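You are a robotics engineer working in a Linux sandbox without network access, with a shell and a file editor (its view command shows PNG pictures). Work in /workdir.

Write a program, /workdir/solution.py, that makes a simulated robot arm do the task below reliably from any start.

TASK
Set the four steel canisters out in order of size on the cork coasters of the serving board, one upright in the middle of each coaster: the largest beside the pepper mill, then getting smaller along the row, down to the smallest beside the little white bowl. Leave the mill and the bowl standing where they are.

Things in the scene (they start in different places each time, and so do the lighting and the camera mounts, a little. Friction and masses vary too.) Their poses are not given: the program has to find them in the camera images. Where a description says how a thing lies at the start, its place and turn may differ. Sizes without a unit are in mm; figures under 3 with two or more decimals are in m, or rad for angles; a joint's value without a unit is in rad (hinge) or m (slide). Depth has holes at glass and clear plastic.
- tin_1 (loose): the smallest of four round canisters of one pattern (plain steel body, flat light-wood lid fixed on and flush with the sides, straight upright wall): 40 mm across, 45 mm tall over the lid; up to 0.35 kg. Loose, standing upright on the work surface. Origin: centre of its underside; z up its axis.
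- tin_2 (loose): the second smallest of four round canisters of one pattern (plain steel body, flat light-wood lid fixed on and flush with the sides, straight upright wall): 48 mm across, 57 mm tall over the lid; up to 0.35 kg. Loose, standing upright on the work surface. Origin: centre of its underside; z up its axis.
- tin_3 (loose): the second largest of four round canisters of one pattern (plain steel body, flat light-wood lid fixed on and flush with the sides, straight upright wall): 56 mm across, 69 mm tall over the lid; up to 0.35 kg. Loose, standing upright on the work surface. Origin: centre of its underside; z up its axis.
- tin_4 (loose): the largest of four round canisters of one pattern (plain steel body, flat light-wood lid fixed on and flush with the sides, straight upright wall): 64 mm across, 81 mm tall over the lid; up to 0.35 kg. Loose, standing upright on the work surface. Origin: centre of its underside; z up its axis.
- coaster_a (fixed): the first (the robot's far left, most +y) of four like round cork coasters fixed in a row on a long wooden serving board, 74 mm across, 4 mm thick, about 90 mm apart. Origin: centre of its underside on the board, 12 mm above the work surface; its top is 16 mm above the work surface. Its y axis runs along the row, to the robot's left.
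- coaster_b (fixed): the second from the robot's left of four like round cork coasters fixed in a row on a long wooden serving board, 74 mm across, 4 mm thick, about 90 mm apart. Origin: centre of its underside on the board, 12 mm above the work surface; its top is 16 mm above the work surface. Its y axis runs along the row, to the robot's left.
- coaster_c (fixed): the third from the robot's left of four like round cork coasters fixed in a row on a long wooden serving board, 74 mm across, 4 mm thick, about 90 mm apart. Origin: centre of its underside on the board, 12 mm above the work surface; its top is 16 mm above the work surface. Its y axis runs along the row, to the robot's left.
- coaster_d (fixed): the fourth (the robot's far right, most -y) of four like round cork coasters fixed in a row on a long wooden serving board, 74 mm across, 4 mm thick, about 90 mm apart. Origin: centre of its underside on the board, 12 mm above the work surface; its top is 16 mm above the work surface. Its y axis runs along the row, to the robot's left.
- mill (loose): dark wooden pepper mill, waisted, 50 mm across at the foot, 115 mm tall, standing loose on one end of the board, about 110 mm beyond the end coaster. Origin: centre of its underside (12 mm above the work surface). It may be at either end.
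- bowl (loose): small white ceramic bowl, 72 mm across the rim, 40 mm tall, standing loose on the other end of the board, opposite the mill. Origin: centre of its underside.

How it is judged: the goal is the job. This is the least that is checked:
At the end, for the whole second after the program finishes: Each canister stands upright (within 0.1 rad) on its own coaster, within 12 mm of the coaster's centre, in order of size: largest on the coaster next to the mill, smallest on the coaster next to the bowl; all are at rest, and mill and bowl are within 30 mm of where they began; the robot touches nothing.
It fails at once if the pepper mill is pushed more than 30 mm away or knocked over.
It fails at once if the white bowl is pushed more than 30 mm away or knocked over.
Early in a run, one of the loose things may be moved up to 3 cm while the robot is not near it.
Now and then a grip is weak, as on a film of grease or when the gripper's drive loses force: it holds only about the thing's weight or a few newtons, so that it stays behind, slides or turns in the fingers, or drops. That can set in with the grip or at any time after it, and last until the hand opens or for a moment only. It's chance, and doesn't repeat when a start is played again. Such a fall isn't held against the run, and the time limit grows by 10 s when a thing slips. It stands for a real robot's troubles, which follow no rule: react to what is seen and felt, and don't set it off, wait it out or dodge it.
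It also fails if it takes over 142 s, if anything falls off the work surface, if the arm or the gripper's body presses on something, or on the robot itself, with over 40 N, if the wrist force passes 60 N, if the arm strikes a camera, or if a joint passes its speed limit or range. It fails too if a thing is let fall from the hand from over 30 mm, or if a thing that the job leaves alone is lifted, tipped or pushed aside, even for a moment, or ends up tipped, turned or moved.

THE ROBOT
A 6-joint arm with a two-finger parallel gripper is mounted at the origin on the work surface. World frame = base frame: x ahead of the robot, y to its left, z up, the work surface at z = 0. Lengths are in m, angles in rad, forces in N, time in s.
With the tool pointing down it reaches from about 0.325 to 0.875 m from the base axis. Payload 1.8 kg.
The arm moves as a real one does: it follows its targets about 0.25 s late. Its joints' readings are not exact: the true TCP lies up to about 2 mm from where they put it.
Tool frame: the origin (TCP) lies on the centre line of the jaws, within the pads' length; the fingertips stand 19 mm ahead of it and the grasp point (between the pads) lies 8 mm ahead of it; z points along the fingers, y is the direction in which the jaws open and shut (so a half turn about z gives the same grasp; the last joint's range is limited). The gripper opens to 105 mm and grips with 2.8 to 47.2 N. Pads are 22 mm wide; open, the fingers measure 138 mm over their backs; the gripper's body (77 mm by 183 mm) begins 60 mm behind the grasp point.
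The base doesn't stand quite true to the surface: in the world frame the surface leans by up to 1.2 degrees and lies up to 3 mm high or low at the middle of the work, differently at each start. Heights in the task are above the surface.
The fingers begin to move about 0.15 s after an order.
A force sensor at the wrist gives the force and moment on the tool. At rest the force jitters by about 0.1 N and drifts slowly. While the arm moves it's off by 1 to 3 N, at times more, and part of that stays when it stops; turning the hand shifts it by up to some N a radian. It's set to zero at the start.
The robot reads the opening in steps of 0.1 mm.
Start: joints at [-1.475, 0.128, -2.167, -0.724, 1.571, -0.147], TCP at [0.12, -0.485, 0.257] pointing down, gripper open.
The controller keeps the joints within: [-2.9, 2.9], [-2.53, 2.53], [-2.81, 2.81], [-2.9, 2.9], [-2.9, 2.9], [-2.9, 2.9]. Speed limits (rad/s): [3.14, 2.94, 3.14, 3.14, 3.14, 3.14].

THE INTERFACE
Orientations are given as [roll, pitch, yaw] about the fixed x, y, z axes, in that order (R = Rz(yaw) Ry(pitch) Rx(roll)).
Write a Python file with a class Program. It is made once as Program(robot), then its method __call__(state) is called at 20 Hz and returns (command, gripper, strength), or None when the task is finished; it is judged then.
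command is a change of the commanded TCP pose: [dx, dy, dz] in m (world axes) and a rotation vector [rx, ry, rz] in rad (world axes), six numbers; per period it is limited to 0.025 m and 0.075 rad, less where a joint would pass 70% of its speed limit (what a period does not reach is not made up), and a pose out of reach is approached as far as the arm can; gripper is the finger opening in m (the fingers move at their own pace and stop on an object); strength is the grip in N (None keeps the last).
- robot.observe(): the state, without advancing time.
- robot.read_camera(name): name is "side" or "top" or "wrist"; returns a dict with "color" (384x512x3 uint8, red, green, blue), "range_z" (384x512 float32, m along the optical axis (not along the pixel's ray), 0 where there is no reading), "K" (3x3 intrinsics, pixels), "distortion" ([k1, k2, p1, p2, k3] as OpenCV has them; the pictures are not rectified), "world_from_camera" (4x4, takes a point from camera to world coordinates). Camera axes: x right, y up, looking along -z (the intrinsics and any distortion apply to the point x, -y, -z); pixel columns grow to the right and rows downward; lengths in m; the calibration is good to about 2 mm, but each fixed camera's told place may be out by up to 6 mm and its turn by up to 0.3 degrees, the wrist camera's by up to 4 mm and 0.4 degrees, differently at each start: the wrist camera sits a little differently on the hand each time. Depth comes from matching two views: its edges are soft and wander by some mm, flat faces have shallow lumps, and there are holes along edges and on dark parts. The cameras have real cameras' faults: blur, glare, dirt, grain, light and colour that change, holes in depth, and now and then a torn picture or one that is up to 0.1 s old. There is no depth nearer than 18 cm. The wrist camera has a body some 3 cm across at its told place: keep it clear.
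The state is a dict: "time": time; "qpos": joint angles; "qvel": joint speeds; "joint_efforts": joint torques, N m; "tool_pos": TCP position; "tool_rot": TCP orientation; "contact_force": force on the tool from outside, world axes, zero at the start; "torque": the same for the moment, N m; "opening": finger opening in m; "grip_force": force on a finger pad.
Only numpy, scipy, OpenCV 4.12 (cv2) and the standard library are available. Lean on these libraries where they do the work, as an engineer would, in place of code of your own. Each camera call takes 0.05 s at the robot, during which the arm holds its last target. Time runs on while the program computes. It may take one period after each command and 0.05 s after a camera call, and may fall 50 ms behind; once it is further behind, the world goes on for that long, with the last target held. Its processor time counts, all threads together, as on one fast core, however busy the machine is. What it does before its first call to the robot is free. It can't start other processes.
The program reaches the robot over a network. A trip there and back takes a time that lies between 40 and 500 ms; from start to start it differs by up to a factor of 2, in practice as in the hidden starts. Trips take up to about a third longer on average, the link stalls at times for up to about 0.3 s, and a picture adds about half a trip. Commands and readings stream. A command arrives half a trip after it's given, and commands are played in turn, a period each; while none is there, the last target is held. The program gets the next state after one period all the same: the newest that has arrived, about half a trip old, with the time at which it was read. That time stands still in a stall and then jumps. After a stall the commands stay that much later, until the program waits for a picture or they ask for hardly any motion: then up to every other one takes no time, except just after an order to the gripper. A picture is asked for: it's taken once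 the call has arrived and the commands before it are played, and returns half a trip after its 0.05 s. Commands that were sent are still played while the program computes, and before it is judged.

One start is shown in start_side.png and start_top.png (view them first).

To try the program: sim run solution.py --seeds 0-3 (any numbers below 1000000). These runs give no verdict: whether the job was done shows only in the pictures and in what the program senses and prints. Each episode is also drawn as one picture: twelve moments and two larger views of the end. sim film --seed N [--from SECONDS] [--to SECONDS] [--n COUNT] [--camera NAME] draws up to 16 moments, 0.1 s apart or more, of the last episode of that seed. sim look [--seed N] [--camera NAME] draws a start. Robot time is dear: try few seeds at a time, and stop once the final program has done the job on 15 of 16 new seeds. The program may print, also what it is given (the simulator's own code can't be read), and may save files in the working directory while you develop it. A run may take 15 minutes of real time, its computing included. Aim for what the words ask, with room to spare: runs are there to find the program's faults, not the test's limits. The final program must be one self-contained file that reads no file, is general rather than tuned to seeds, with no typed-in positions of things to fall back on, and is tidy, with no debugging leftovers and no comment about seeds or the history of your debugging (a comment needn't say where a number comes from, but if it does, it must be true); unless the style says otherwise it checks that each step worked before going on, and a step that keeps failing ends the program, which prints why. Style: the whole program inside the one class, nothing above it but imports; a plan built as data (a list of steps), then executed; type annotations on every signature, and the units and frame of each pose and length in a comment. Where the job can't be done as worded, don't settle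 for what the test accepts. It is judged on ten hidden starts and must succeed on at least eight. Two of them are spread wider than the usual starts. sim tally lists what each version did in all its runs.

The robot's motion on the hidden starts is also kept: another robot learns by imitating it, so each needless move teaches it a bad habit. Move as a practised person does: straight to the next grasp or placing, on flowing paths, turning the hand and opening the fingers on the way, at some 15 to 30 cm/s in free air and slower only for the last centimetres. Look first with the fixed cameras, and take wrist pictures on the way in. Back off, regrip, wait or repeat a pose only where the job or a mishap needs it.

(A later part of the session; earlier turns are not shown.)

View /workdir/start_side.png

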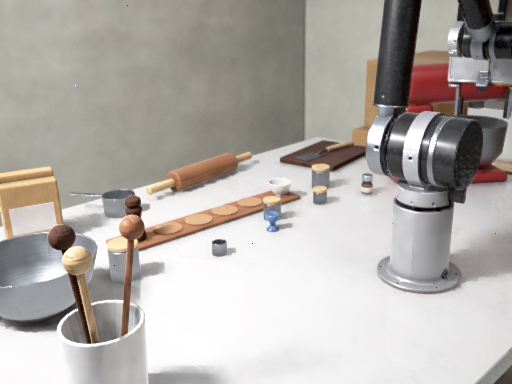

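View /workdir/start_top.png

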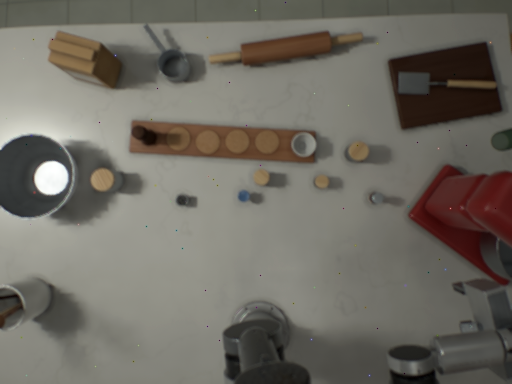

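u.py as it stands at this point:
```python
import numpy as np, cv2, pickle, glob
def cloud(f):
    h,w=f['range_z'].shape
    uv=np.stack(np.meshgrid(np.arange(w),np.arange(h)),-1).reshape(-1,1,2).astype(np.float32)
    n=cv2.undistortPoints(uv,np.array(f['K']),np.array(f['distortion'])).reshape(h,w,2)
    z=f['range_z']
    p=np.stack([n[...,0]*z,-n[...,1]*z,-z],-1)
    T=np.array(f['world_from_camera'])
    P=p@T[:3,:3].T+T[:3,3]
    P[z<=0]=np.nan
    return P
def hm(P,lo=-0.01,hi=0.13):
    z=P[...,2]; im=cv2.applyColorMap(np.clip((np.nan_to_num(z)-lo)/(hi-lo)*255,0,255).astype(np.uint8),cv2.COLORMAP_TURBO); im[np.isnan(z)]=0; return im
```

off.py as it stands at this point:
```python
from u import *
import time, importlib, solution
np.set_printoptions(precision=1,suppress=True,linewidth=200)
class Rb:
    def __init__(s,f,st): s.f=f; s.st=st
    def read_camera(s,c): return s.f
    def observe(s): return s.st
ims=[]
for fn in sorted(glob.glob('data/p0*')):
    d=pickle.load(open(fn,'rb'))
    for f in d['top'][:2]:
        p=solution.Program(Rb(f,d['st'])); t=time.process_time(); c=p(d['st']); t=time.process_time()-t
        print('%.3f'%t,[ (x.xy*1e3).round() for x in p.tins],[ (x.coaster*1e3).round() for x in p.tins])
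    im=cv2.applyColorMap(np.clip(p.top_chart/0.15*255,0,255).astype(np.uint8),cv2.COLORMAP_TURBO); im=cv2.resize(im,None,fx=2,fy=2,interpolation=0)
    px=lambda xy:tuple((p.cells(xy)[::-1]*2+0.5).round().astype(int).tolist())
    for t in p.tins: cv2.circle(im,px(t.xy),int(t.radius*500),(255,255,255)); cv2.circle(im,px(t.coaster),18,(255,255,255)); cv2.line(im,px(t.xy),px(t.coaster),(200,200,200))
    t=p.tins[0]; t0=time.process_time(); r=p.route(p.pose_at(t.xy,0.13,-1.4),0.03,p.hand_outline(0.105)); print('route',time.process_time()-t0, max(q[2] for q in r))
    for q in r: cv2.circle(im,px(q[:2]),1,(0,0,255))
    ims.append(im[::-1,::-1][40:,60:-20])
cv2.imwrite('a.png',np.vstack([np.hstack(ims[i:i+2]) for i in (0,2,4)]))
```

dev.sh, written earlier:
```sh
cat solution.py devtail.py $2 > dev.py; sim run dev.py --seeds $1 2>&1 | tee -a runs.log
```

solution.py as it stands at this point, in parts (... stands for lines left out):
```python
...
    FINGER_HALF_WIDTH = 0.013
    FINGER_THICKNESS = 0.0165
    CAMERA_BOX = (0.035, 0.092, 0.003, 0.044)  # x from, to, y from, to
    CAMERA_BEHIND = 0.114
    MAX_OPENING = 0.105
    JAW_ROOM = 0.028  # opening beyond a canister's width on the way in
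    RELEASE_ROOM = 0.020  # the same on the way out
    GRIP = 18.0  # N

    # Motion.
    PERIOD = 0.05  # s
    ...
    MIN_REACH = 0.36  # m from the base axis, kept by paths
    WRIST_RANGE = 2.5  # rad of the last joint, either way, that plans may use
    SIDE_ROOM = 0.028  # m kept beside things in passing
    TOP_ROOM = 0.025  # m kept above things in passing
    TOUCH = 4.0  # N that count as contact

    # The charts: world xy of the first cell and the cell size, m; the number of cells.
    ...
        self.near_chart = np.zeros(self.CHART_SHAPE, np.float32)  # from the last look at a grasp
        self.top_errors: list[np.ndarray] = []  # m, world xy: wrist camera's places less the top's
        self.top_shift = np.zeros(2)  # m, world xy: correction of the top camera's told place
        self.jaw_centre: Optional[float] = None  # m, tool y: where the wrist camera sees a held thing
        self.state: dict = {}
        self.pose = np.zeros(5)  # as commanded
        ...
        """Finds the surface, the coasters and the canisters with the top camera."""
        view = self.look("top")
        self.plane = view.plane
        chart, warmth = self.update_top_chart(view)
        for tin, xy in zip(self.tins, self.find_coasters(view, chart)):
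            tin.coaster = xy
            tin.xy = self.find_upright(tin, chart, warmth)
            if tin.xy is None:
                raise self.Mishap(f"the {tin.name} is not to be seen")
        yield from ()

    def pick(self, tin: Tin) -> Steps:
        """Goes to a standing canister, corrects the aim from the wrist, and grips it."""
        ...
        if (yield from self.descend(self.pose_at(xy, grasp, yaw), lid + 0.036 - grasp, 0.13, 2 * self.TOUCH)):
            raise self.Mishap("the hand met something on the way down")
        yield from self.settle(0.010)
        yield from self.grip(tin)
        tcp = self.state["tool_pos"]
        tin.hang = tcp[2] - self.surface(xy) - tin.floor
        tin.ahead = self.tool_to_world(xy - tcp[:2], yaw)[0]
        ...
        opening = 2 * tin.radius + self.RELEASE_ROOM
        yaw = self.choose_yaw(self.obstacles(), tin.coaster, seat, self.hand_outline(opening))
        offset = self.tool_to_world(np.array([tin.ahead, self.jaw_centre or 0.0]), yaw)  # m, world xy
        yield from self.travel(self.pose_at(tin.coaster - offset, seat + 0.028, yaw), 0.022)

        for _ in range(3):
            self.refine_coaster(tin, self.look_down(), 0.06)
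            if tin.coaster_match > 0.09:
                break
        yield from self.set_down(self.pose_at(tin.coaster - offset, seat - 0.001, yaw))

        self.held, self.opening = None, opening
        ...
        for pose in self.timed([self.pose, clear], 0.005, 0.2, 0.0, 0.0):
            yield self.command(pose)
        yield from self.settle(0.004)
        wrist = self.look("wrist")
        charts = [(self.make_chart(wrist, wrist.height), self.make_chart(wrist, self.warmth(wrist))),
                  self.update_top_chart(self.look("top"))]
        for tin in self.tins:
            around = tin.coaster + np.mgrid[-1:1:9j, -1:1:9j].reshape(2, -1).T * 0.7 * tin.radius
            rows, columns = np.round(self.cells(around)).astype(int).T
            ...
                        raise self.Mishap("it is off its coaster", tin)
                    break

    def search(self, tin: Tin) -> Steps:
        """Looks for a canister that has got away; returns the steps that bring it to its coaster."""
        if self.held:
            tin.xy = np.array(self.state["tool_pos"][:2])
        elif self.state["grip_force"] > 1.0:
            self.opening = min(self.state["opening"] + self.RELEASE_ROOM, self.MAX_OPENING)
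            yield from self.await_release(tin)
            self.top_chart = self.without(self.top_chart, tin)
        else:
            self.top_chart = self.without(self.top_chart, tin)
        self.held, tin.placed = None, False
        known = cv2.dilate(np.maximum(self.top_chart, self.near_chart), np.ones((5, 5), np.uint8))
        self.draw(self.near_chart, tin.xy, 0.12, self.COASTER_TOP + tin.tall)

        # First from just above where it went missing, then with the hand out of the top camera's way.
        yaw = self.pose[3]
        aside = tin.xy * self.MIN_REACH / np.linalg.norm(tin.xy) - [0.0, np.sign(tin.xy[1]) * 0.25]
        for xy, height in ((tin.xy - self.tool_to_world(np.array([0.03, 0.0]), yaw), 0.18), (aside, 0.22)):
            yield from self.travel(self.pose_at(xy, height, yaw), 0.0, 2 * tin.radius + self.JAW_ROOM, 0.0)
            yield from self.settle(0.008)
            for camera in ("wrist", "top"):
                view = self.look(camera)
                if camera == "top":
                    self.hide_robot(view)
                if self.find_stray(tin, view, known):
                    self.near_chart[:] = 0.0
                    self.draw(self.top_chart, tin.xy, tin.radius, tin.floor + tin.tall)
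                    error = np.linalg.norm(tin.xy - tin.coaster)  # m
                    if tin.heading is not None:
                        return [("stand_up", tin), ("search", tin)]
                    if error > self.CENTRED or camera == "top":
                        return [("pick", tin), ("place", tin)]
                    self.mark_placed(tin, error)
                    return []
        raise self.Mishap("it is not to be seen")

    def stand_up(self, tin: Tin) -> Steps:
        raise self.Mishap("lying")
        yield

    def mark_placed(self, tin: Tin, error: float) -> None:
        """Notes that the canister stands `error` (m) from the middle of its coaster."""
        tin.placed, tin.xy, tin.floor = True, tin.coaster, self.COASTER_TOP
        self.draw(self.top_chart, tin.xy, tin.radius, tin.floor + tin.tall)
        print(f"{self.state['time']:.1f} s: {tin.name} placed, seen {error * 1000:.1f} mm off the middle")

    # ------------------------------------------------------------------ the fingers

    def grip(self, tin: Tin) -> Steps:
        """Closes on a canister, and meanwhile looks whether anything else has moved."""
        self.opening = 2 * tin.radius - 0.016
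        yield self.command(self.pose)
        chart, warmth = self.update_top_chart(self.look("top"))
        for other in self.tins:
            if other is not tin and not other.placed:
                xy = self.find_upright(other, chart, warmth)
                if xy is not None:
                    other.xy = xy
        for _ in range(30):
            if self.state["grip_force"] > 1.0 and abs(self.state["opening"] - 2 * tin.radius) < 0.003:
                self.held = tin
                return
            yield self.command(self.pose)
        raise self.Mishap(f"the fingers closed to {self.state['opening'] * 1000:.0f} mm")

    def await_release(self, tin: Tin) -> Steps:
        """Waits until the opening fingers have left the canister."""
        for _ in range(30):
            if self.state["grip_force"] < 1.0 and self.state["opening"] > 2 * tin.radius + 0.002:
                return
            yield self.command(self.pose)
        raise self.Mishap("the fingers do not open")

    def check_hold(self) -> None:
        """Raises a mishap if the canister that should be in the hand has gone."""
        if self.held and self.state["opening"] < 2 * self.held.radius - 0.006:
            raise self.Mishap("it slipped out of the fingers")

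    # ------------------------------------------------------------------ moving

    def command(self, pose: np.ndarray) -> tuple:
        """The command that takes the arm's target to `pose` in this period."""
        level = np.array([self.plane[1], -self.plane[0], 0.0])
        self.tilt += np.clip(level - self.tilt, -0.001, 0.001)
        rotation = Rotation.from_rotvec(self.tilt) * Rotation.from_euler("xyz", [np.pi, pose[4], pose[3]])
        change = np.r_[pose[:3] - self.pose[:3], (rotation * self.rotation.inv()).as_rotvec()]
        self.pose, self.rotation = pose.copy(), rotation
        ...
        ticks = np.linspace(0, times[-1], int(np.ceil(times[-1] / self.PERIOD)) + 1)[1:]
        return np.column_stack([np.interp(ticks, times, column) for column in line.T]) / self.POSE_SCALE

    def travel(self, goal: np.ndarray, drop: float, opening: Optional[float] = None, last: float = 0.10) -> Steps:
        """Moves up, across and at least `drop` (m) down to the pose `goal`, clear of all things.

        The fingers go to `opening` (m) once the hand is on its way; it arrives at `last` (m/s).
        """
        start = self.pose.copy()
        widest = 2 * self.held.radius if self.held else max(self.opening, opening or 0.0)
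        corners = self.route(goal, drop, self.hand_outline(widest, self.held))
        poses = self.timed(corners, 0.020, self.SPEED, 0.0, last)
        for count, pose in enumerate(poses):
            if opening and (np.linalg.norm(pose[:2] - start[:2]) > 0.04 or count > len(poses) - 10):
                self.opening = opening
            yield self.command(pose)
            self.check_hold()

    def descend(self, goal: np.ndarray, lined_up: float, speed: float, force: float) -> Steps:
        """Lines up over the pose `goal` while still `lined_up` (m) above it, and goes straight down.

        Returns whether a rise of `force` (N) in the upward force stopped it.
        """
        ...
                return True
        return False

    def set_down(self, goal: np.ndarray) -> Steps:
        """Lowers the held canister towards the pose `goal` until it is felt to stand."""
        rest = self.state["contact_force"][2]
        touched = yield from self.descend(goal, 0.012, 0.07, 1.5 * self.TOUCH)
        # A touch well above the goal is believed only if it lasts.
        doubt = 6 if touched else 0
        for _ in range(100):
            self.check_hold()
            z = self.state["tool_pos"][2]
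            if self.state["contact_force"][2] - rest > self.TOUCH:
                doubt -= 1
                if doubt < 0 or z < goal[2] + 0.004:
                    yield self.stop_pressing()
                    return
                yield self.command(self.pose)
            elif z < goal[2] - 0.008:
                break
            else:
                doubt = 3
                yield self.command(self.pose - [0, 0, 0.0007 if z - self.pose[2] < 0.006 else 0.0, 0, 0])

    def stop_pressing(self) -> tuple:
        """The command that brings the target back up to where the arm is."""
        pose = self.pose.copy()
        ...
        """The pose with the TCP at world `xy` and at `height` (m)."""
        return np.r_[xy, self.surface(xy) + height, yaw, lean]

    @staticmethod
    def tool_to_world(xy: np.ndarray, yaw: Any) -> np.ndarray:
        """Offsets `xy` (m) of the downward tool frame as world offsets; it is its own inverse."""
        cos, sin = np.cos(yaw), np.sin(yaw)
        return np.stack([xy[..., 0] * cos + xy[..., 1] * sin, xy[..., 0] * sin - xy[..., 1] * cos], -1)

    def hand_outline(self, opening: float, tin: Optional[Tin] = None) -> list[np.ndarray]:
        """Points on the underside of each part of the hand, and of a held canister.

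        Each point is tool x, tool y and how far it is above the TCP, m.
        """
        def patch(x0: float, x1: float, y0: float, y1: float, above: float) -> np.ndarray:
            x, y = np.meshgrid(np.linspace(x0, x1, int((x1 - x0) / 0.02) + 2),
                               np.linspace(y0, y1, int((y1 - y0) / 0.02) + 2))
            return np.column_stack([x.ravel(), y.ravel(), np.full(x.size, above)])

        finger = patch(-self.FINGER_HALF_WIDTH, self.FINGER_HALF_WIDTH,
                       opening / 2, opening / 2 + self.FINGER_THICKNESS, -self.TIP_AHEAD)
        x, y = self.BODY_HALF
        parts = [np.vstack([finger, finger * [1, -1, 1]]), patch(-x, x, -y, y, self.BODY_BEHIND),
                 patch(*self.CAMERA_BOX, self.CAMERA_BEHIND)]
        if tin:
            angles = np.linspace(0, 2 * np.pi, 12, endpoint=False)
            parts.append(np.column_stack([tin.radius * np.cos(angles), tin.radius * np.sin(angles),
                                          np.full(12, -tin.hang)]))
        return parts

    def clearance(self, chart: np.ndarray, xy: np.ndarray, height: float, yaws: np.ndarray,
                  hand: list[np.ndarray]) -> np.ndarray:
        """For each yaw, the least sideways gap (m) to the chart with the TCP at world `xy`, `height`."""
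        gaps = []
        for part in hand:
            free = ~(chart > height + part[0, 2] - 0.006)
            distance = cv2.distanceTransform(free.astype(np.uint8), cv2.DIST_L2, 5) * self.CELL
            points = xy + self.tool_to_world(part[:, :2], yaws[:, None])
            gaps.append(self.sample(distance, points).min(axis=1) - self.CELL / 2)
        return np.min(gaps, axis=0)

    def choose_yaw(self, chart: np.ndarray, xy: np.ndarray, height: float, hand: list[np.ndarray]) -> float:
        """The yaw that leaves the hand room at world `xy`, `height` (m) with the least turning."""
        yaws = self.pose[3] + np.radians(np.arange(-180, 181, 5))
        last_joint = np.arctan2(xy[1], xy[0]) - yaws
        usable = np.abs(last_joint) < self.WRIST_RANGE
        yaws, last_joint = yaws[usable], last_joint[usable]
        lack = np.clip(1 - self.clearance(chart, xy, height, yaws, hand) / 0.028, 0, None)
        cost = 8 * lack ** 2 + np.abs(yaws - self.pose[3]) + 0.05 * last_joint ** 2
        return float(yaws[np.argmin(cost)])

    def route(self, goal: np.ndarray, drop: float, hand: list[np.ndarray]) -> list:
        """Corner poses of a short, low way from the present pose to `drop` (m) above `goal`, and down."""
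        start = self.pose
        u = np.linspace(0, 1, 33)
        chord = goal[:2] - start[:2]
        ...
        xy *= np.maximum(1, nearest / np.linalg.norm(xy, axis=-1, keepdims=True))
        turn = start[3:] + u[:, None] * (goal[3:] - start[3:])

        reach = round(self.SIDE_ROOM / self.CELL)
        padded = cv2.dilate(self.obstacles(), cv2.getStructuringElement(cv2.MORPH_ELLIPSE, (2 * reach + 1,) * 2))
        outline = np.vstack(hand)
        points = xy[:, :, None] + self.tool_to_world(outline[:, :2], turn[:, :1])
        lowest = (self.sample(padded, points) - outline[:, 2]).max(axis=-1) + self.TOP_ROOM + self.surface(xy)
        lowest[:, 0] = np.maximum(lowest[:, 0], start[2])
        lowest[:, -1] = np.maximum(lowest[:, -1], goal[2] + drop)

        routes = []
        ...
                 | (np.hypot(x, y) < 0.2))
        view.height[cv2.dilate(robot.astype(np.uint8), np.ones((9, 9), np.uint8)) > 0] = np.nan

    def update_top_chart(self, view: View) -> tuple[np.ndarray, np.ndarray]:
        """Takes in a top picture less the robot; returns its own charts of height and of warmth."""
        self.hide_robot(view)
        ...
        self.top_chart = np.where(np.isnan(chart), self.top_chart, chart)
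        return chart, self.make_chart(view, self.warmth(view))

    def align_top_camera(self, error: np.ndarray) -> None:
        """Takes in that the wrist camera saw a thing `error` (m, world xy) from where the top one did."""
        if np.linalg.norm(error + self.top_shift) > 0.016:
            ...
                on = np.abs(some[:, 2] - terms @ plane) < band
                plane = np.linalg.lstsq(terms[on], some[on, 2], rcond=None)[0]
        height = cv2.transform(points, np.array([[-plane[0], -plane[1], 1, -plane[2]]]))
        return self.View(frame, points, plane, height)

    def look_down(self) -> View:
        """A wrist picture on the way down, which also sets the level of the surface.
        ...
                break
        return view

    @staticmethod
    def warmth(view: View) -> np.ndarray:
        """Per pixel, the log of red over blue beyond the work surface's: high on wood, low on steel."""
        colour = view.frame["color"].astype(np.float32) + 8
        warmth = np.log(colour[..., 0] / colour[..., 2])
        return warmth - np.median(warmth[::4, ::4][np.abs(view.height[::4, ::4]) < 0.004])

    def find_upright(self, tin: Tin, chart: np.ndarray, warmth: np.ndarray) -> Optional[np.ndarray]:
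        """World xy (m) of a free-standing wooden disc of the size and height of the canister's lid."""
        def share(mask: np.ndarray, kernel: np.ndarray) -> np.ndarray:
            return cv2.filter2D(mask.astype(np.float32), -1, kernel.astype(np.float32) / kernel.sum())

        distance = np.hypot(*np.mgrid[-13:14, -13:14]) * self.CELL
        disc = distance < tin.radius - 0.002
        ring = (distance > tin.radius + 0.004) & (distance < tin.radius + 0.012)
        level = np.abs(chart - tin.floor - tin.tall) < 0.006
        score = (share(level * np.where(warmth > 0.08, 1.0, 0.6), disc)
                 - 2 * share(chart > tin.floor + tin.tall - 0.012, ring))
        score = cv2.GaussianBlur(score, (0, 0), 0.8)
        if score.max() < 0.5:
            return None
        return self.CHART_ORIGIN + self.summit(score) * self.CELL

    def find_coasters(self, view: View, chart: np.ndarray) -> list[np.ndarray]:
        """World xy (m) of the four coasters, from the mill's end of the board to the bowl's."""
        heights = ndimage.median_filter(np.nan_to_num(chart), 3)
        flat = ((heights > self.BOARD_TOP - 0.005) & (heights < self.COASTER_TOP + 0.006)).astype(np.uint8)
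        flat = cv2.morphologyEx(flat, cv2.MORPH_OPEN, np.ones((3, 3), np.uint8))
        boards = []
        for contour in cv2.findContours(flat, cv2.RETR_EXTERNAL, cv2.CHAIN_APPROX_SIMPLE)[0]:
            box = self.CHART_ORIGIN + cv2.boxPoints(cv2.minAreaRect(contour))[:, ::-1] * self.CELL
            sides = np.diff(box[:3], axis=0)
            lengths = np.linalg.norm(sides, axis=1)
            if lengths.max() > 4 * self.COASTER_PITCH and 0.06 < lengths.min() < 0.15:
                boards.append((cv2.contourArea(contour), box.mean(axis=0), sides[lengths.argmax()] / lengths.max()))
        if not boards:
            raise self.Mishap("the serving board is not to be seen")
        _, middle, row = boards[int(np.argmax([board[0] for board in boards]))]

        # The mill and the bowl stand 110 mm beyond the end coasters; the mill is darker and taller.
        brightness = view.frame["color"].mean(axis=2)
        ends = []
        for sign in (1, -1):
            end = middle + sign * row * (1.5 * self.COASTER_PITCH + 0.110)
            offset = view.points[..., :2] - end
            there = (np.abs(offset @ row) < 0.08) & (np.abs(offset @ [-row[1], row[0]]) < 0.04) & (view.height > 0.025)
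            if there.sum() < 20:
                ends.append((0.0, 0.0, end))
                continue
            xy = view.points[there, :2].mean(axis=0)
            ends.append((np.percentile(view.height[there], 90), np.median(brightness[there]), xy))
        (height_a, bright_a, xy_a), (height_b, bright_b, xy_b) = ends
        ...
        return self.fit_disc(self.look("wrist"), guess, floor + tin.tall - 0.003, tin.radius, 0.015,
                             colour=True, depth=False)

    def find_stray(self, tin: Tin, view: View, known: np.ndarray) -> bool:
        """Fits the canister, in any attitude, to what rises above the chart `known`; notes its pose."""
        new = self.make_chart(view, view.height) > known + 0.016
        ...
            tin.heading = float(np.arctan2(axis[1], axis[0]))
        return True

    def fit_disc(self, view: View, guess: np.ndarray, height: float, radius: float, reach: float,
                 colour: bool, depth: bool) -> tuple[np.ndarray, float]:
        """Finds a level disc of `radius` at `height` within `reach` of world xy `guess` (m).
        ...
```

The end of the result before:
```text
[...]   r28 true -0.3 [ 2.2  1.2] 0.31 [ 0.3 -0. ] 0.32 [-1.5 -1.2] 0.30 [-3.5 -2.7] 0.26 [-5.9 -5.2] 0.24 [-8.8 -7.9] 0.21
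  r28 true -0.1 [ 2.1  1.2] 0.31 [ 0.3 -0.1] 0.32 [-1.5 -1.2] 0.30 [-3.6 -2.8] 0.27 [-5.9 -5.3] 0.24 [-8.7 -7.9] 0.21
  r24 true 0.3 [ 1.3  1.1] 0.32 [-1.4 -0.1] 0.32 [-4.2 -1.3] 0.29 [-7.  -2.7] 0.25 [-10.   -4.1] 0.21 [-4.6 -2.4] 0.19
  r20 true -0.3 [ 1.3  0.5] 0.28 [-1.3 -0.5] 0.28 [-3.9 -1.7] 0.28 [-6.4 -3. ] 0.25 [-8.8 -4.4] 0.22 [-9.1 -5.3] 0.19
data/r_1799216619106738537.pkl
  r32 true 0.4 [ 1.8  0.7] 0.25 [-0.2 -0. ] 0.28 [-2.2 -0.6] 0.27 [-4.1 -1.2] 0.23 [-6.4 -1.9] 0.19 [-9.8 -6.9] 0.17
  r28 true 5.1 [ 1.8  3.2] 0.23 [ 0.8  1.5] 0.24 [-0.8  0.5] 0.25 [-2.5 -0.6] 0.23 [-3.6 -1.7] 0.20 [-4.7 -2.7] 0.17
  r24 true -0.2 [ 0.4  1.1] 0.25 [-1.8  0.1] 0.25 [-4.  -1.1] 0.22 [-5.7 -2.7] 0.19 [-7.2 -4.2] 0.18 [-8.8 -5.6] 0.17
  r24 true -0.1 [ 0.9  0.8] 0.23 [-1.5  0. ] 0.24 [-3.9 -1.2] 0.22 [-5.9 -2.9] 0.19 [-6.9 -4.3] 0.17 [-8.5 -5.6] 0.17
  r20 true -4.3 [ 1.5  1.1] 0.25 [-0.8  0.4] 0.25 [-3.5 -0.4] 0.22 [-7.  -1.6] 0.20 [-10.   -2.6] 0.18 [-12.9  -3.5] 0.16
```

```bash
cd /workdir; cat > fk.py <<'E'
from u import *
from scipy.spatial.transform import Rotation as R
from scipy.optimize import least_squares
np.set_printoptions(precision=4,suppress=True,linewidth=200)
def rots(q,s5=1):
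    R4=R.from_euler('ZY',np.c_[q[:,0],q[:,1]-q[:,2]+q[:,3]]); R5=R4*R.from_euler('z',(s5*(q[:,4]-np.pi/2))[:,None])
    return R4,R5
def fk(g,q,s5=1):
    L1,L2,L5,Lt,z0,dy,dx=g
    R1=R.from_euler('z',q[:,:1]); a=q[:,1]; b=q[:,1]-q[:,2]
    j4=R1.apply(np.c_[dx+L1*np.sin(a)+L2*np.sin(b),dy+0*a,z0+L1*np.cos(a)+L2*np.cos(b)])
    R4,R5=rots(q,s5); w=j4+R4.apply([0,0,L5]); 
    Rt=R5*R.from_euler('y',np.pi/2)*R.from_euler('z',(np.pi+q[:,5])[:,None])
    return w+R5.apply([Lt,0,0]),Rt,j4
if __name__=='__main__':
    S=[t[0] for fn in glob.glob('data/r_*') for t in pickle.load(open(fn,'rb'))['ticks'][::3]]
    q=np.array([s['qpos'] for s in S]); p=np.array([s['tool_pos'] for s in S]); ro=R.from_euler('xyz',[s['tool_rot'] for s in S])
    print(q.min(0),q.max(0))
    for s5 in (1,-1):
        r=least_squares(lambda g:(fk(g,q,s5)[0]-p).ravel(),[.4,.4,.17,.27,.25,.07,0]); print(s5,r.x,np.std(r.fun),(fk(r.x,q,s5)[1]*ro.inv()).magnitude().max())
E
python3 fk.py
```

```text
[-1.4747 -0.1404 -2.6189 -1.6959  1.5563 -1.1765] [ 0.6272  0.9269 -1.5996 -0.7237  1.5896  2.3369]
1 [ 0.3937  0.3212  0.2038  0.1972  0.277   0.0731 -0.    ] 1.0194657862389406e-16 1.425402459483332e-15
-1 [ 0.3937  0.3214  0.2039  0.0705  0.1506  0.0746 -0.0004] 0.0016201033833424527 0.03756583963347411
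```

```bash
cd /workdir; cat > ed.py <<'E'
s=open('solution.py').read()
def rep(a,b):
    global s
    assert s.count(a)==1,(s.count(a),a); s=s.replace(a,b)
def between(a,b,new):
    global s
    i=s.index(a); j=s.index(b,i); s=s[:i]+new+s[j:]
def save(): open('solution.py','w').write(s)
E
cat > edit2.py <<'E'
from ed import *
rep("    GRIP = 18.0  # N\n","    GRIP = 12.0  # N: light enough that a canister meeting its coaster early gives way\n")
rep("    TOP_ROOM = 0.025 ","    TOP_ROOM = 0.028 ")
rep("    CAMERA_BEHIND = 0.114\n","    CAMERA_BEHIND = 0.114\n    WRIST_BEHIND = 0.197  # to the axis of the link that carries the hand\n    WRIST_RADIUS = 0.05\n")
rep("    TOUCH = 4.0","    STAND_LEAN = 0.87  # rad: lean of the hand as it stands a fallen canister up\n    TOUCH = 4.0")
rep('''        self.jaw_centre:''','''        self.row_yaw = 0.0  # rad: the yaw at which the jaws open across the row of coasters
        self.jaw_centre:''')
rep('''        yield from ()
''','''        row = self.tins[-1].coaster - self.tins[0].coaster
        self.row_yaw = self.pose[3] + self.wrapped(np.arctan2(row[1], row[0]) - self.pose[3], np.pi)
        yield from ()
''')
rep('''        yield from self.grip(tin)
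        tcp =''','''        self.opening = 2 * tin.radius - self.SQUEEZE
        yield self.command(self.pose)
        self.watch_others(tin)
        yield from self.await_grip(tin)
        tcp =''')
rep("    GRIP = 12.0","    SQUEEZE = 0.016  # how far short of a canister's width the fingers are sent\n    GRIP = 12.0")
between("    def grip(","        for _ in range(30):\n            if self.state[\"grip_force\"] > 1.0",'''    def await_grip(self, tin: Tin) -> Steps:
        """Waits until the closing fingers press on something of the canister's width."""
''')
rep('''    def align_top_camera(''','''    def watch_others(self, tin: Tin) -> None:
        """Looks from the top whether anything but this canister has been moved."""
        view = self.look("top")
        self.top_chart = self.updated(self.top_chart, view)
        chart, warmth = self.make_chart(view, view.height), self.make_chart(view, self.warmth(view))
        for other in self.tins:
            if other is not tin and not other.placed:
                xy = self.find_upright(other, chart, warmth)
                if xy is not None:
                    other.xy = xy

    def align_top_camera(''')
between("    def update_top_chart(","    def watch_others","")
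rep('''        self.top_chart = self.updated(self.top_chart, view)
        chart, warmth = self.make_chart(view, view.height), self.make_chart(view, self.warmth(view))
''','''        chart, warmth = self.make_chart(view, view.height), self.make_chart(view, self.warmth(view))
        self.top_chart = np.where(np.isnan(chart), self.top_chart, chart)
''')
rep('''        chart, warmth = self.update_top_chart(view)
''','''        chart, warmth = self.make_chart(view, view.height), self.make_chart(view, self.warmth(view))
        self.top_chart = np.nan_to_num(chart)
''')
rep('''        return self.View(frame, points, plane, height)
''','''        view = self.View(frame, points, plane, height)
        if camera == "top":
            self.hide_robot(view)
        return view
''')
rep('''        wrist = self.look("wrist")
        charts = [(self.make_chart(wrist, wrist.height), self.make_chart(wrist, self.warmth(wrist))),
                  self.update_top_chart(self.look("top"))]
''','''        charts = [(self.make_chart(view, view.height), self.make_chart(view, self.warmth(view)))
                  for view in (self.look("wrist"), self.look("top"))]
''')
rep("yaw), 0.022)","yaw), 0.022, lift=0.050)")
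rep("seat - 0.001, yaw))","seat, yaw))")
between("    def search(","    def mark_placed",'''    def search(self, tin: Tin) -> Steps:
        """Looks for a canister that has got away; returns the steps that bring it to its coaster."""
        if self.held:
            tin.xy = np.array(self.state["tool_pos"][:2])
        else:
            self.top_chart = self.without(self.top_chart, tin)
        self.held, tin.placed = None, False
        if self.state["grip_force"] > 1.0:
            self.opening = min(self.state["opening"] + self.RELEASE_ROOM, self.MAX_OPENING)
            yield from self.await_release(tin)
        self.draw(self.near_chart, tin.xy, 0.12, self.COASTER_TOP + tin.tall)

        found = yield from self.look_over(tin)
        if not found and not self.find_stray(tin, self.look("top")):
            azimuth = np.arctan2(tin.xy[1], tin.xy[0])
            azimuth -= 0.7 if azimuth > 0 else -0.7
            aside = self.MIN_REACH * np.array([np.cos(azimuth), np.sin(azimuth)])  # m, world xy
            yield from self.travel(self.pose_at(aside, 0.2, self.row_yaw), 0.0, last=0.0)
            yield from self.settle(0.02)
            if not self.find_stray(tin, self.look("top")):
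                raise self.Mishap("it is not to be seen")
        if not found and not (yield from self.look_over(tin)):
            raise self.Mishap("the wrist camera does not see it at rest")

        self.near_chart[:] = 0.0
        if tin.heading is not None:
            self.draw(self.near_chart, tin.xy, np.hypot(tin.radius, tin.tall / 2), tin.floor + 2 * tin.radius)
            return [("stand_up", tin), ("pick", tin), ("place", tin)]
        error = np.linalg.norm(tin.xy - tin.coaster)  # m
        if error < self.CENTRED:
            self.mark_placed(tin, error)
            return []
        self.draw(self.near_chart, tin.xy, tin.radius, tin.floor + tin.tall)
        return [("pick", tin), ("place", tin)]

    def stand_up(self, tin: Tin) -> Steps:
        """Grips a lying canister with the hand leaning to its lid, and stands it on a free spot."""
        print(f"{self.state['time']:.1f} s: the {tin.name} lies on its side; standing it up")
        opening = 2 * tin.radius + self.RELEASE_ROOM
        hand = self.hand_outline(opening, leaning=True)
        grasp = self.choose_lying_grasp(tin, hand)
        yield from self.travel(grasp + [0, 0, 0.04, 0, 0], 0.02, opening)
        if (yield from self.descend(grasp, 0.03, 0.07, 2 * self.TOUCH)):
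            raise self.Mishap("the hand met something on the way down")
        yield from self.settle(0.006)
        self.opening = 2 * tin.radius - self.SQUEEZE
        yield from self.await_grip(tin)
        self.near_chart[:] = 0.0

        # What the hand's turn leaves short of upright, the canister rights itself when let go.
        short = np.pi / 2 - abs(grasp[4]) - self.STAND_LEAN  # rad
        above_axis = self.state["tool_pos"][2] - self.GRASP_AHEAD * np.cos(grasp[4]) - self.surface(tin.xy) \\
            - tin.floor - tin.radius  # m
        height = (tin.tall / 2 * np.cos(short) + (tin.radius + above_axis) * np.sin(short)
                  + self.GRASP_AHEAD * np.cos(self.STAND_LEAN))
        stand = self.choose_standing_place(tin, height, -np.sign(grasp[4]) * self.STAND_LEAN, hand)
        yield from self.travel(stand + [0, 0, 0.02, 0, 0], 0.02, lift=0.04, last=0.05)
        yield from self.set_down(stand)
        self.held, self.opening = None, opening
        tin.xy, tin.floor, tin.heading = stand[:2], 0.0, None
        self.draw(self.near_chart, tin.xy, tin.radius + 0.015, tin.tall)
        yield from self.await_release(tin)

    def look_over(self, tin: Tin) -> Steps:
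        """Brings the wrist camera over a stray canister; returns whether it was seen there at rest."""
        azimuth = np.arctan2(tin.xy[1], tin.xy[0])
        yaw = np.clip(self.pose[3], azimuth - self.WRIST_RANGE, azimuth + self.WRIST_RANGE)
        xy = tin.xy - self.tool_to_world(np.array([0.04, 0.0]), yaw)
        xy *= max(1.0, self.MIN_REACH / np.linalg.norm(xy))
        yield from self.travel(self.pose_at(xy, 0.17, yaw), 0.0, 2 * tin.radius + self.JAW_ROOM, last=0.0)
        yield from self.settle(0.008)
        before = np.full(2, np.inf)
        for _ in range(20):
            view = self.look_down()
            if not self.find_stray(tin, view):
                return False
            if tin.heading is None or np.linalg.norm(tin.xy - before) < 0.0015:
                self.refine_coaster(tin, view, 0.15)
                return True
            before = tin.xy
            for _ in range(3):
                yield self.command(self.pose)
        return False

''')
between("    def travel(","    def descend(",'''    def travel(self, goal: np.ndarray, drop: float, opening: Optional[float] = None,
               lift: float = 0.0, last: float = 0.10) -> Steps:
        """Moves at least `lift` up, across, and at least `drop` down (m) to the pose `goal`.

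        The fingers go to `opening` (m) once the hand is on its way; it arrives at `last` (m/s).
        """
        start = self.pose.copy()
        leaning = bool(start[4] or goal[4])
        widest = 2 * self.held.radius if self.held else max(self.opening, opening or 0.0)
        corners = self.route(goal, lift, drop, self.hand_outline(widest, self.held, leaning))
        poses = self.timed(corners, 0.020, self.SPEED * (0.8 if leaning else 1.0), 0.0, last)
        for count, pose in enumerate(poses):
            if opening and (np.linalg.norm(pose[:2] - start[:2]) > 0.04 or count > len(poses) - 10):
                self.opening = opening
            yield self.command(pose)
            self.check_hold()

''')
between("    def set_down(","    def stop_pressing",'''    def set_down(self, goal: np.ndarray) -> Steps:
        """Lowers the held canister until it is at the pose `goal` or, having slid, is felt to stand."""
        rest = self.state["contact_force"][2]
        early = yield from self.descend(goal - [0, 0, 0.001, 0, 0], 0.012, 0.07, 1.5 * self.TOUCH)
        felt = 0
        for _ in range(100):
            self.check_hold()
            above = self.state["tool_pos"][2] - goal[2]  # m
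            felt = felt + 1 if self.state["contact_force"][2] - rest > self.TOUCH else 0
            # A touch well above the goal is believed only if it lasts.
            if above < 0.0015 or felt > (0 if above < 0.008 else 3):
                if felt:
                    yield self.stop_pressing()
                return
            creep = not felt and self.state["tool_pos"][2] - self.pose[2] < (0.008 if early else 0.004)
            yield self.command(self.pose - [0, 0, 0.0007 * creep, 0, 0])
        raise self.Mishap("it does not come down")

''')
between("    def hand_outline(","    def clearance(",'''    @staticmethod
    def wrapped(angle: Any, period: float = 2 * np.pi) -> Any:
        """The `angle` (rad) brought to within half a `period` of zero."""
        return (angle + period / 2) % period - period / 2

    def hand_outline(self, opening: float, tin: Optional[Tin] = None, leaning: bool = False) -> list[np.ndarray]:
        """Points on the underside of each part of the hand at `opening` (m), and of a held canister.

        Each point is tool x, tool y and how far it is behind the TCP, m. A hand that is `leaning`
        can touch with its upper parts too.
        """
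        def patch(x0: float, x1: float, y0: float, y1: float, behind: float) -> np.ndarray:
            x, y = np.meshgrid(np.linspace(x0, x1, int((x1 - x0) / 0.02) + 2),
                               np.linspace(y0, y1, int((y1 - y0) / 0.02) + 2))
            return np.column_stack([x.ravel(), y.ravel(), np.full(x.size, behind)])

        finger = patch(-self.FINGER_HALF_WIDTH, self.FINGER_HALF_WIDTH,
                       opening / 2, opening / 2 + self.FINGER_THICKNESS, -self.TIP_AHEAD)
        x, y = self.BODY_HALF
        fingers, body = np.vstack([finger, finger * [1, -1, 1]]), patch(-x, x, -y, y, self.BODY_BEHIND)
        camera = patch(*self.CAMERA_BOX, self.CAMERA_BEHIND)
        parts = [fingers, body, camera]
        if leaning:
            r = self.WRIST_RADIUS
            parts += [fingers + [0, 0, 0.025], fingers + [0, 0, 0.05], body + [0, 0, 0.04], body + [0, 0, 0.08],
                      camera + [0, 0, 0.04]] + [patch(-r, r, -r, r, self.WRIST_BEHIND + z) for z in (-0.03, r)]
        if tin:
            angles = np.linspace(0, 2 * np.pi, 12, endpoint=False)
            circle = np.column_stack([np.cos(angles), np.sin(angles), np.zeros(12)])
            if leaning:
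                rim = circle[:, [0, 2, 1]] * (np.hypot(tin.radius, tin.tall / 2) + self.GRASP_AHEAD)
                parts += [rim + [0, side * tin.radius, 0] for side in (-1, 1)]
            else:
                parts.append(circle * tin.radius - [0, 0, tin.hang])
        return parts

    def lowest_tcp(self, chart: np.ndarray, room: float, xy: np.ndarray, turn: np.ndarray,
                   hand: list[np.ndarray]) -> np.ndarray:
        """The least height (m) of the TCP at world `xy`, with `turn` = [yaw, lean], above the chart.

        Things are taken to be `room` (m) wider than they are.
        """
        reach = round(room / self.CELL)
        padded = cv2.dilate(chart, cv2.getStructuringElement(cv2.MORPH_ELLIPSE, (2 * reach + 1,) * 2))
        x, y, behind = np.vstack(hand).T
        cos, sin = np.cos(turn[..., 1:]), np.sin(turn[..., 1:])
        level = np.stack(np.broadcast_arrays(x * cos + behind * sin, y), axis=-1)
        points = xy[..., None, :] + self.tool_to_world(level, turn[..., :1])
        return (self.sample(padded, points) + x * sin - behind * cos).max(axis=-1)

''')
rep("cost = 8 * lack ** 2 + np.abs(yaws - self.pose[3]) + 0.05 * last_joint ** 2","cost = 8 * lack ** 2 + np.abs(yaws - self.pose[3]) + 0.6 * (yaws - self.row_yaw) ** 2")
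rep('''        last_joint = np.arctan2(xy[1], xy[0]) - yaws
        usable = np.abs(last_joint) < self.WRIST_RANGE
        yaws, last_joint = yaws[usable], last_joint[usable]
''','''        yaws = yaws[np.abs(np.arctan2(xy[1], xy[0]) - yaws) < self.WRIST_RANGE]
''')
rep('''    def route(self, goal: np.ndarray, drop: float, hand: list[np.ndarray]) -> list:
        """Corner poses of a short, low way from the present pose to `drop` (m) above `goal`, and down."""
''','''    def choose_lying_grasp(self, tin: Tin, hand: list[np.ndarray]) -> np.ndarray:
        """The pose that grips a lying canister across its middle, leaning as far to the lid as is free."""
        azimuth = np.arctan2(tin.xy[1], tin.xy[0])
        to_lid = np.array([np.cos(tin.heading), np.sin(tin.heading)])
        # Leaning towards the base brings the arm's wrist low, so is kept smaller.
        most = np.pi / 2 - self.STAND_LEAN - 0.28 * max(0.0, -np.cos(tin.heading - azimuth))
        centre = tin.floor + tin.radius  # height
        options = []
        for side, heading in ((1, tin.heading), (-1, tin.heading + np.pi)):
            yaw = azimuth + self.wrapped(heading - azimuth)
            for lean in (most, most - 0.1, 0.35):
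                xy = tin.xy + to_lid * self.GRASP_AHEAD * np.sin(lean)
                needed = self.lowest_tcp(self.top_chart, 0.004, xy, np.array([yaw, side * lean]), hand) + 0.005
                extra = max(0.0, needed - centre - self.GRASP_AHEAD * np.cos(lean))  # m
                if extra < 0.009 and abs(yaw - azimuth) < self.WRIST_RANGE - 0.3:
                    pose = self.pose_at(xy, centre + extra + self.GRASP_AHEAD * np.cos(lean), yaw, side * lean)
                    options.append((0.2 * abs(yaw - self.pose[3]) + 50 * extra - 5 * lean, pose))
        if not options:
            raise self.Mishap("it lies where the fingers cannot get round it")
        return options[int(np.argmin([cost for cost, _ in options]))][1]

    def choose_standing_place(self, tin: Tin, height: float, lean: float, hand: list[np.ndarray]) -> np.ndarray:
        """The nearest pose at `height` (m) and `lean` over bare surface, with the hand to the side."""
        radius, azimuth, side = (grid.ravel() for grid in np.meshgrid(
            np.arange(0.40, 0.61, 0.03), np.arange(-0.8, 0.81, 0.08), [-1.5, -1.1, -0.7, 0.7, 1.1, 1.5]))
        outward = np.column_stack([np.cos(azimuth), np.sin(azimuth)])
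        xy = radius[:, None] * outward
        yaw = azimuth + self.wrapped(side + (0 if lean > 0 else np.pi))
        turn = np.column_stack([yaw, np.full(len(yaw), lean)])
        things = np.where(self.top_chart > 0.007, self.top_chart + 0.01, np.float32(-1))
        free = self.lowest_tcp(things, 0.016, xy, turn, hand) < height
        free &= self.lowest_tcp(things, tin.radius + 0.04, xy, turn, [np.zeros((1, 3))]) < 0
        wrist = xy + self.tool_to_world(np.array([self.WRIST_BEHIND * np.sin(lean), 0.0]), yaw)
        for share in np.arange(0.4, 1.0, 0.1):  # along the link, from the base's side to the hand
            free &= (self.lowest_tcp(things, self.WRIST_RADIUS, share * wrist, turn, [np.zeros((1, 3))])
                     < height + self.WRIST_BEHIND * np.cos(lean) - self.WRIST_RADIUS)
        free &= np.abs(yaw - azimuth) < self.WRIST_RANGE - 0.3
        if not free.any():
            raise self.Mishap("there is no free place to stand it on")
        cost = np.linalg.norm(xy - tin.xy, axis=1) + 0.08 * np.abs(yaw - self.pose[3])
        best = np.argmin(np.where(free, cost, np.inf))
        return self.pose_at(xy[best], height, yaw[best], lean)

    def route(self, goal: np.ndarray, lift: float, drop: float, hand: list[np.ndarray]) -> list:
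        """Corner poses of a short, low, clear way to the pose `goal`; `lift`, `drop` (m) as in travel."""
''')
between("        reach = round(self.SIDE_ROOM / self.CELL)","        lowest[:, -1]",'''        lowest = self.lowest_tcp(self.obstacles(), self.SIDE_ROOM, xy, turn, hand) + self.TOP_ROOM + self.surface(xy)
        lowest[:, 0] = np.maximum(lowest[:, 0], start[2] + lift)
''')
between("    def find_stray(","    def fit_disc(",'''    def find_stray(self, tin: Tin, view: View) -> bool:
        """Looks for the canister, in any attitude, in what rises above the top chart; notes its pose."""
        new = self.make_chart(view, view.height) > cv2.dilate(self.top_chart, np.ones((4, 4), np.uint8)) + 0.016
        new = cv2.morphologyEx(new.astype(np.uint8), cv2.MORPH_OPEN, np.ones((2, 2), np.uint8))
        _, labels, stats, _ = cv2.connectedComponentsWithStats(new)
        areas = stats[1:, cv2.CC_STAT_AREA] * self.CELL ** 2  # m^2
        for label in 1 + np.argsort(-areas)[:3]:
            if areas[label - 1] < 0.6 * np.pi * tin.radius ** 2:
                break
            blob = ndimage.binary_dilation(labels == label).astype(np.float32)
            pixels = view.height > self.COASTER_TOP + 0.006
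            pixels[pixels] = self.sample(blob, view.points[pixels, :2]) > 0.5
            points = np.column_stack([view.points[pixels, :2], view.height[pixels]])  # m: world xy, height
            centre, axis, misfit = self.fit_cylinder(tin, points[::len(points) // 300 + 1].astype(float))
            if misfit > 0.003:
                continue
            warmth = self.warmth(view)[pixels]
            axis *= np.sign(axis[2])
            along = (points - centre) @ axis
            low, high = np.percentile(along, [12, 88])
            if axis[2] > 0.8:
                if np.median(warmth[along >= high]) < 0.04:
                    raise self.Mishap("it stands on its lid")
                lid = centre + axis * tin.tall / 2
                tin.xy, tin.floor, tin.heading = lid[:2], max(lid[2] - tin.tall, 0.0), None
            else:
                axis *= np.sign(warmth[along >= high].mean() - warmth[along <= low].mean())
                tin.xy, tin.floor = centre[:2], max(centre[2] - tin.radius, 0.0)
                tin.heading = float(np.arctan2(axis[1], axis[0]))
            return True
        return False

    @staticmethod
    def fit_cylinder(tin: Tin, points: np.ndarray) -> tuple[np.ndarray, np.ndarray, float]:
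        """Centre, axis and typical misfit of the canister through `points` (m: world xy, height)."""
        def axis_of(fit: np.ndarray) -> np.ndarray:
            return np.array([np.cos(fit[3]) * np.cos(fit[4]), np.sin(fit[3]) * np.cos(fit[4]), np.sin(fit[4])])

        def off_skin(fit: np.ndarray) -> np.ndarray:
            offsets = points - fit[:3]
            along = offsets @ axis_of(fit)
            across = np.sqrt(np.abs((offsets ** 2).sum(axis=1) - along ** 2))
            return np.maximum(np.abs(along) - tin.tall / 2, across - tin.radius)

        top = np.percentile(points[:, 2], 90)
        middle = points[points[:, 2] > top - 0.012, :2].mean(axis=0)
        starts = [np.r_[middle, top - tin.tall / 2, heading, 1.5] for heading in (0.0, np.pi / 2)]
        starts += [np.r_[middle, top - tin.radius, heading, 0.0] for heading in np.arange(4) * np.pi / 4]
        fits = [least_squares(off_skin, start, loss="soft_l1", f_scale=0.001, x_scale=[0.03] * 3 + [1, 1], max_nfev=25)
                for start in starts]
        best = fits[int(np.argmin([fit.cost for fit in fits]))]
        return best.x[:3], axis_of(best.x), float(np.percentile(np.abs(best.fun), 65))

''')
save()
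E
python3 edit2.py; sed -i 's/-1.4),0.03,/-1.4),0,0.03,/' off.py; python3 off.py | head -3
cat >> devtail.py <<'E'
    def fit_cylinder(s,tin,pts):
        r=Base.fit_cylinder(tin,pts); print('   cyl',(r[0]*1e3).round(1),r[1].round(2),'misfit %.1f'%(r[2]*1e3)); return r
E
cat > drop.py <<'E'


Dev = Program
class Program(Dev):
    """Test rig: lets two canisters go in mid-carry, tilted or not, to exercise the recovery."""
    def __init__(s, robot):
        super().__init__(robot); s.done=set(); s.rng=np.random.default_rng()
    def place(s, tin):
        k=s.tins.index(tin)
        if k in s.done or k not in DROPS: return (yield from super().place(tin))
        s.done.add(k); mode=DROPS[k]
        if mode=='lie':
            hand=s.hand_outline(2*tin.radius+0.02,leaning=True)
            lean=-1.0; h=tin.hang*np.cos(1.0)+tin.radius*np.sin(1.0)+0.008
            sv=s.pose.copy(); s.pose[3]+=s.rng.uniform(-2,2)
            g=s.choose_standing_place(tin,h+0.0,lean,hand); s.pose=sv
            yield from s.travel(g,0.03,lift=0.05,last=0.0); yield from s.settle(0.005)
            s.opening=2*tin.radius+0.02
            for _ in range(25): yield s.command(s.pose)
            s.opening=2*tin.radius+0.02
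            raise s.Mishap('TEST laid down')
        g=super().place(tin); n=0
        for c in g:
            n+=1
            if n>=mode: s.opening=2*tin.radius+0.004
            if n>=mode+9: s.opening=2*tin.radius-0.016
            yield c
E
(echo; echo "DROPS={0:'lie',3:'lie'}"; cat drop.py) > rig.py; sed -i 's/s.tins.index(tin)/[t is tin for t in s.tins].index(True)/' drop.py rig.py; bash dev.sh 8-9 rig.py | grep -v "fit r37"
```

```text
0.117 [array([429., 256.]), array([ 451., -138.]), array([494., 146.]), array([ 471., -235.])] [array([647.,  75.]), array([629., -16.]), array([ 628., -108.]), array([ 624., -196.])]
0.107 [array([427., 257.]), array([ 453., -137.]), array([496., 149.]), array([ 470., -234.])] [array([651.,  73.]), array([629., -16.]), array([ 626., -107.]), array([ 621., -195.])]
route 0.008214906000000077 0.25649195744302394
seed 8: ran (70.31 s, 0.53 s of it while the program computed)
  peaks (forces smoothed over 0.04 s; joint_speed as a share of its limit): {'wrist_N': 8.11, 'joint_speed': 0.57}
  printed:
       3.6 fit r32 h81 c1 d1 off [18.5 11. ] score 0.60 plane 0.2
       5.1 fit r32 h78 c1 d0 off [0.6 1.4] score 0.32 plane -0.4
    9.2 s: place, 64 mm canister: TEST laid down
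       cyl [321.  333.2  31.4] [-0.33  0.95 -0.  ] misfit 0.6
       cyl [320.9 333.7  31.4] [-0.32  0.95  0.  ] misfit 0.6
    12.1 s: the 64 mm canister lies on its side; standing it up
       21.3 fit r32 h81 c1 d1 off [-7.   6.2] score 0.55 plane 0.6
       25.8 fit r32 h94 c1 d0 off [-1.2  0.8] score 0.25 plane -1.8
    25.9 s: 64 mm canister placed, seen 1.4 mm off the middle
       28.7 fit r28 h69 c1 d1 off [ 6.6 -3.3] score 0.64 plane 1.1
       34.2 fit r28 h82 c1 d0 off [0.6 0.2] score 0.30 plane -2.0
    34.3 s: 56 mm canister placed, seen 0.7 mm off the middle
       36.0 fit r24 h57 c1 d1 off [-1.5 -1.6] score 0.51 plane -0.9
       39.6 fit r24 h70 c1 d0 off [0.3 2.4] score 0.26 plane -2.1
    39.7 s: 48 mm canister placed, seen 2.4 mm off the middle
       41.9 fit r20 h45 c1 d1 off [3.3 0. ] score 0.66 plane -0.4
    49.6 s: place, 40 mm canister: TEST laid down
       cyl [416.8 -98.1  19.5] [-0.25  0.97  0.01] misfit 0.6
       cyl [416.8 -97.7  19.4] [-0.23  0.97  0.02] misfit 0.7
    52.3 s: the 40 mm canister lies on its side; standing it up
       62.7 fit r20 h45 c1 d1 off [ -4.  -13.1] score 0.60 plane 0.2
       67.5 fit r20 h58 c1 d0 off [-1.6  1.5] score 0.29 plane -2.3
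    67.6 s: 40 mm canister placed, seen 2.2 mm off the middle
    68.9 s: all four canisters stand on their coasters.
    LOG /workdir/data/r_1799216989108969013.pkl
seed 9: ran (21.8 s, 0.24 s of it while the program computed)
  peaks (forces smoothed over 0.04 s; joint_speed as a share of its limit): {'wrist_N': 6.86, 'joint_speed': 0.29}
  printed:
       2.2 fit r32 h81 c1 d1 off [-7.9 -5.3] score 0.63 plane 1.7
       3.7 fit r32 h78 c1 d0 off [-2.3  1. ] score 0.30 plane 1.4
    9.7 s: place, 64 mm canister: the arm does not reach its target
    14.3 s: search, 64 mm canister: the arm does not reach its target
    16.3 s: search, 64 mm canister: the arm does not reach its target
    18.4 s: search, 64 mm canister: the arm does not reach its target
    20.4 s: search, 64 mm canister: the arm does not reach its target
    Giving up on the 64 mm canister after 5 failures.
    LOG /workdir/data/r_1799216962904417360.pkl
seed 8 drawn, picture: /workdir/pics/film_19_8.png
seed 9 drawn, picture: /workdir/pics/film_19_9.png
2 run
```

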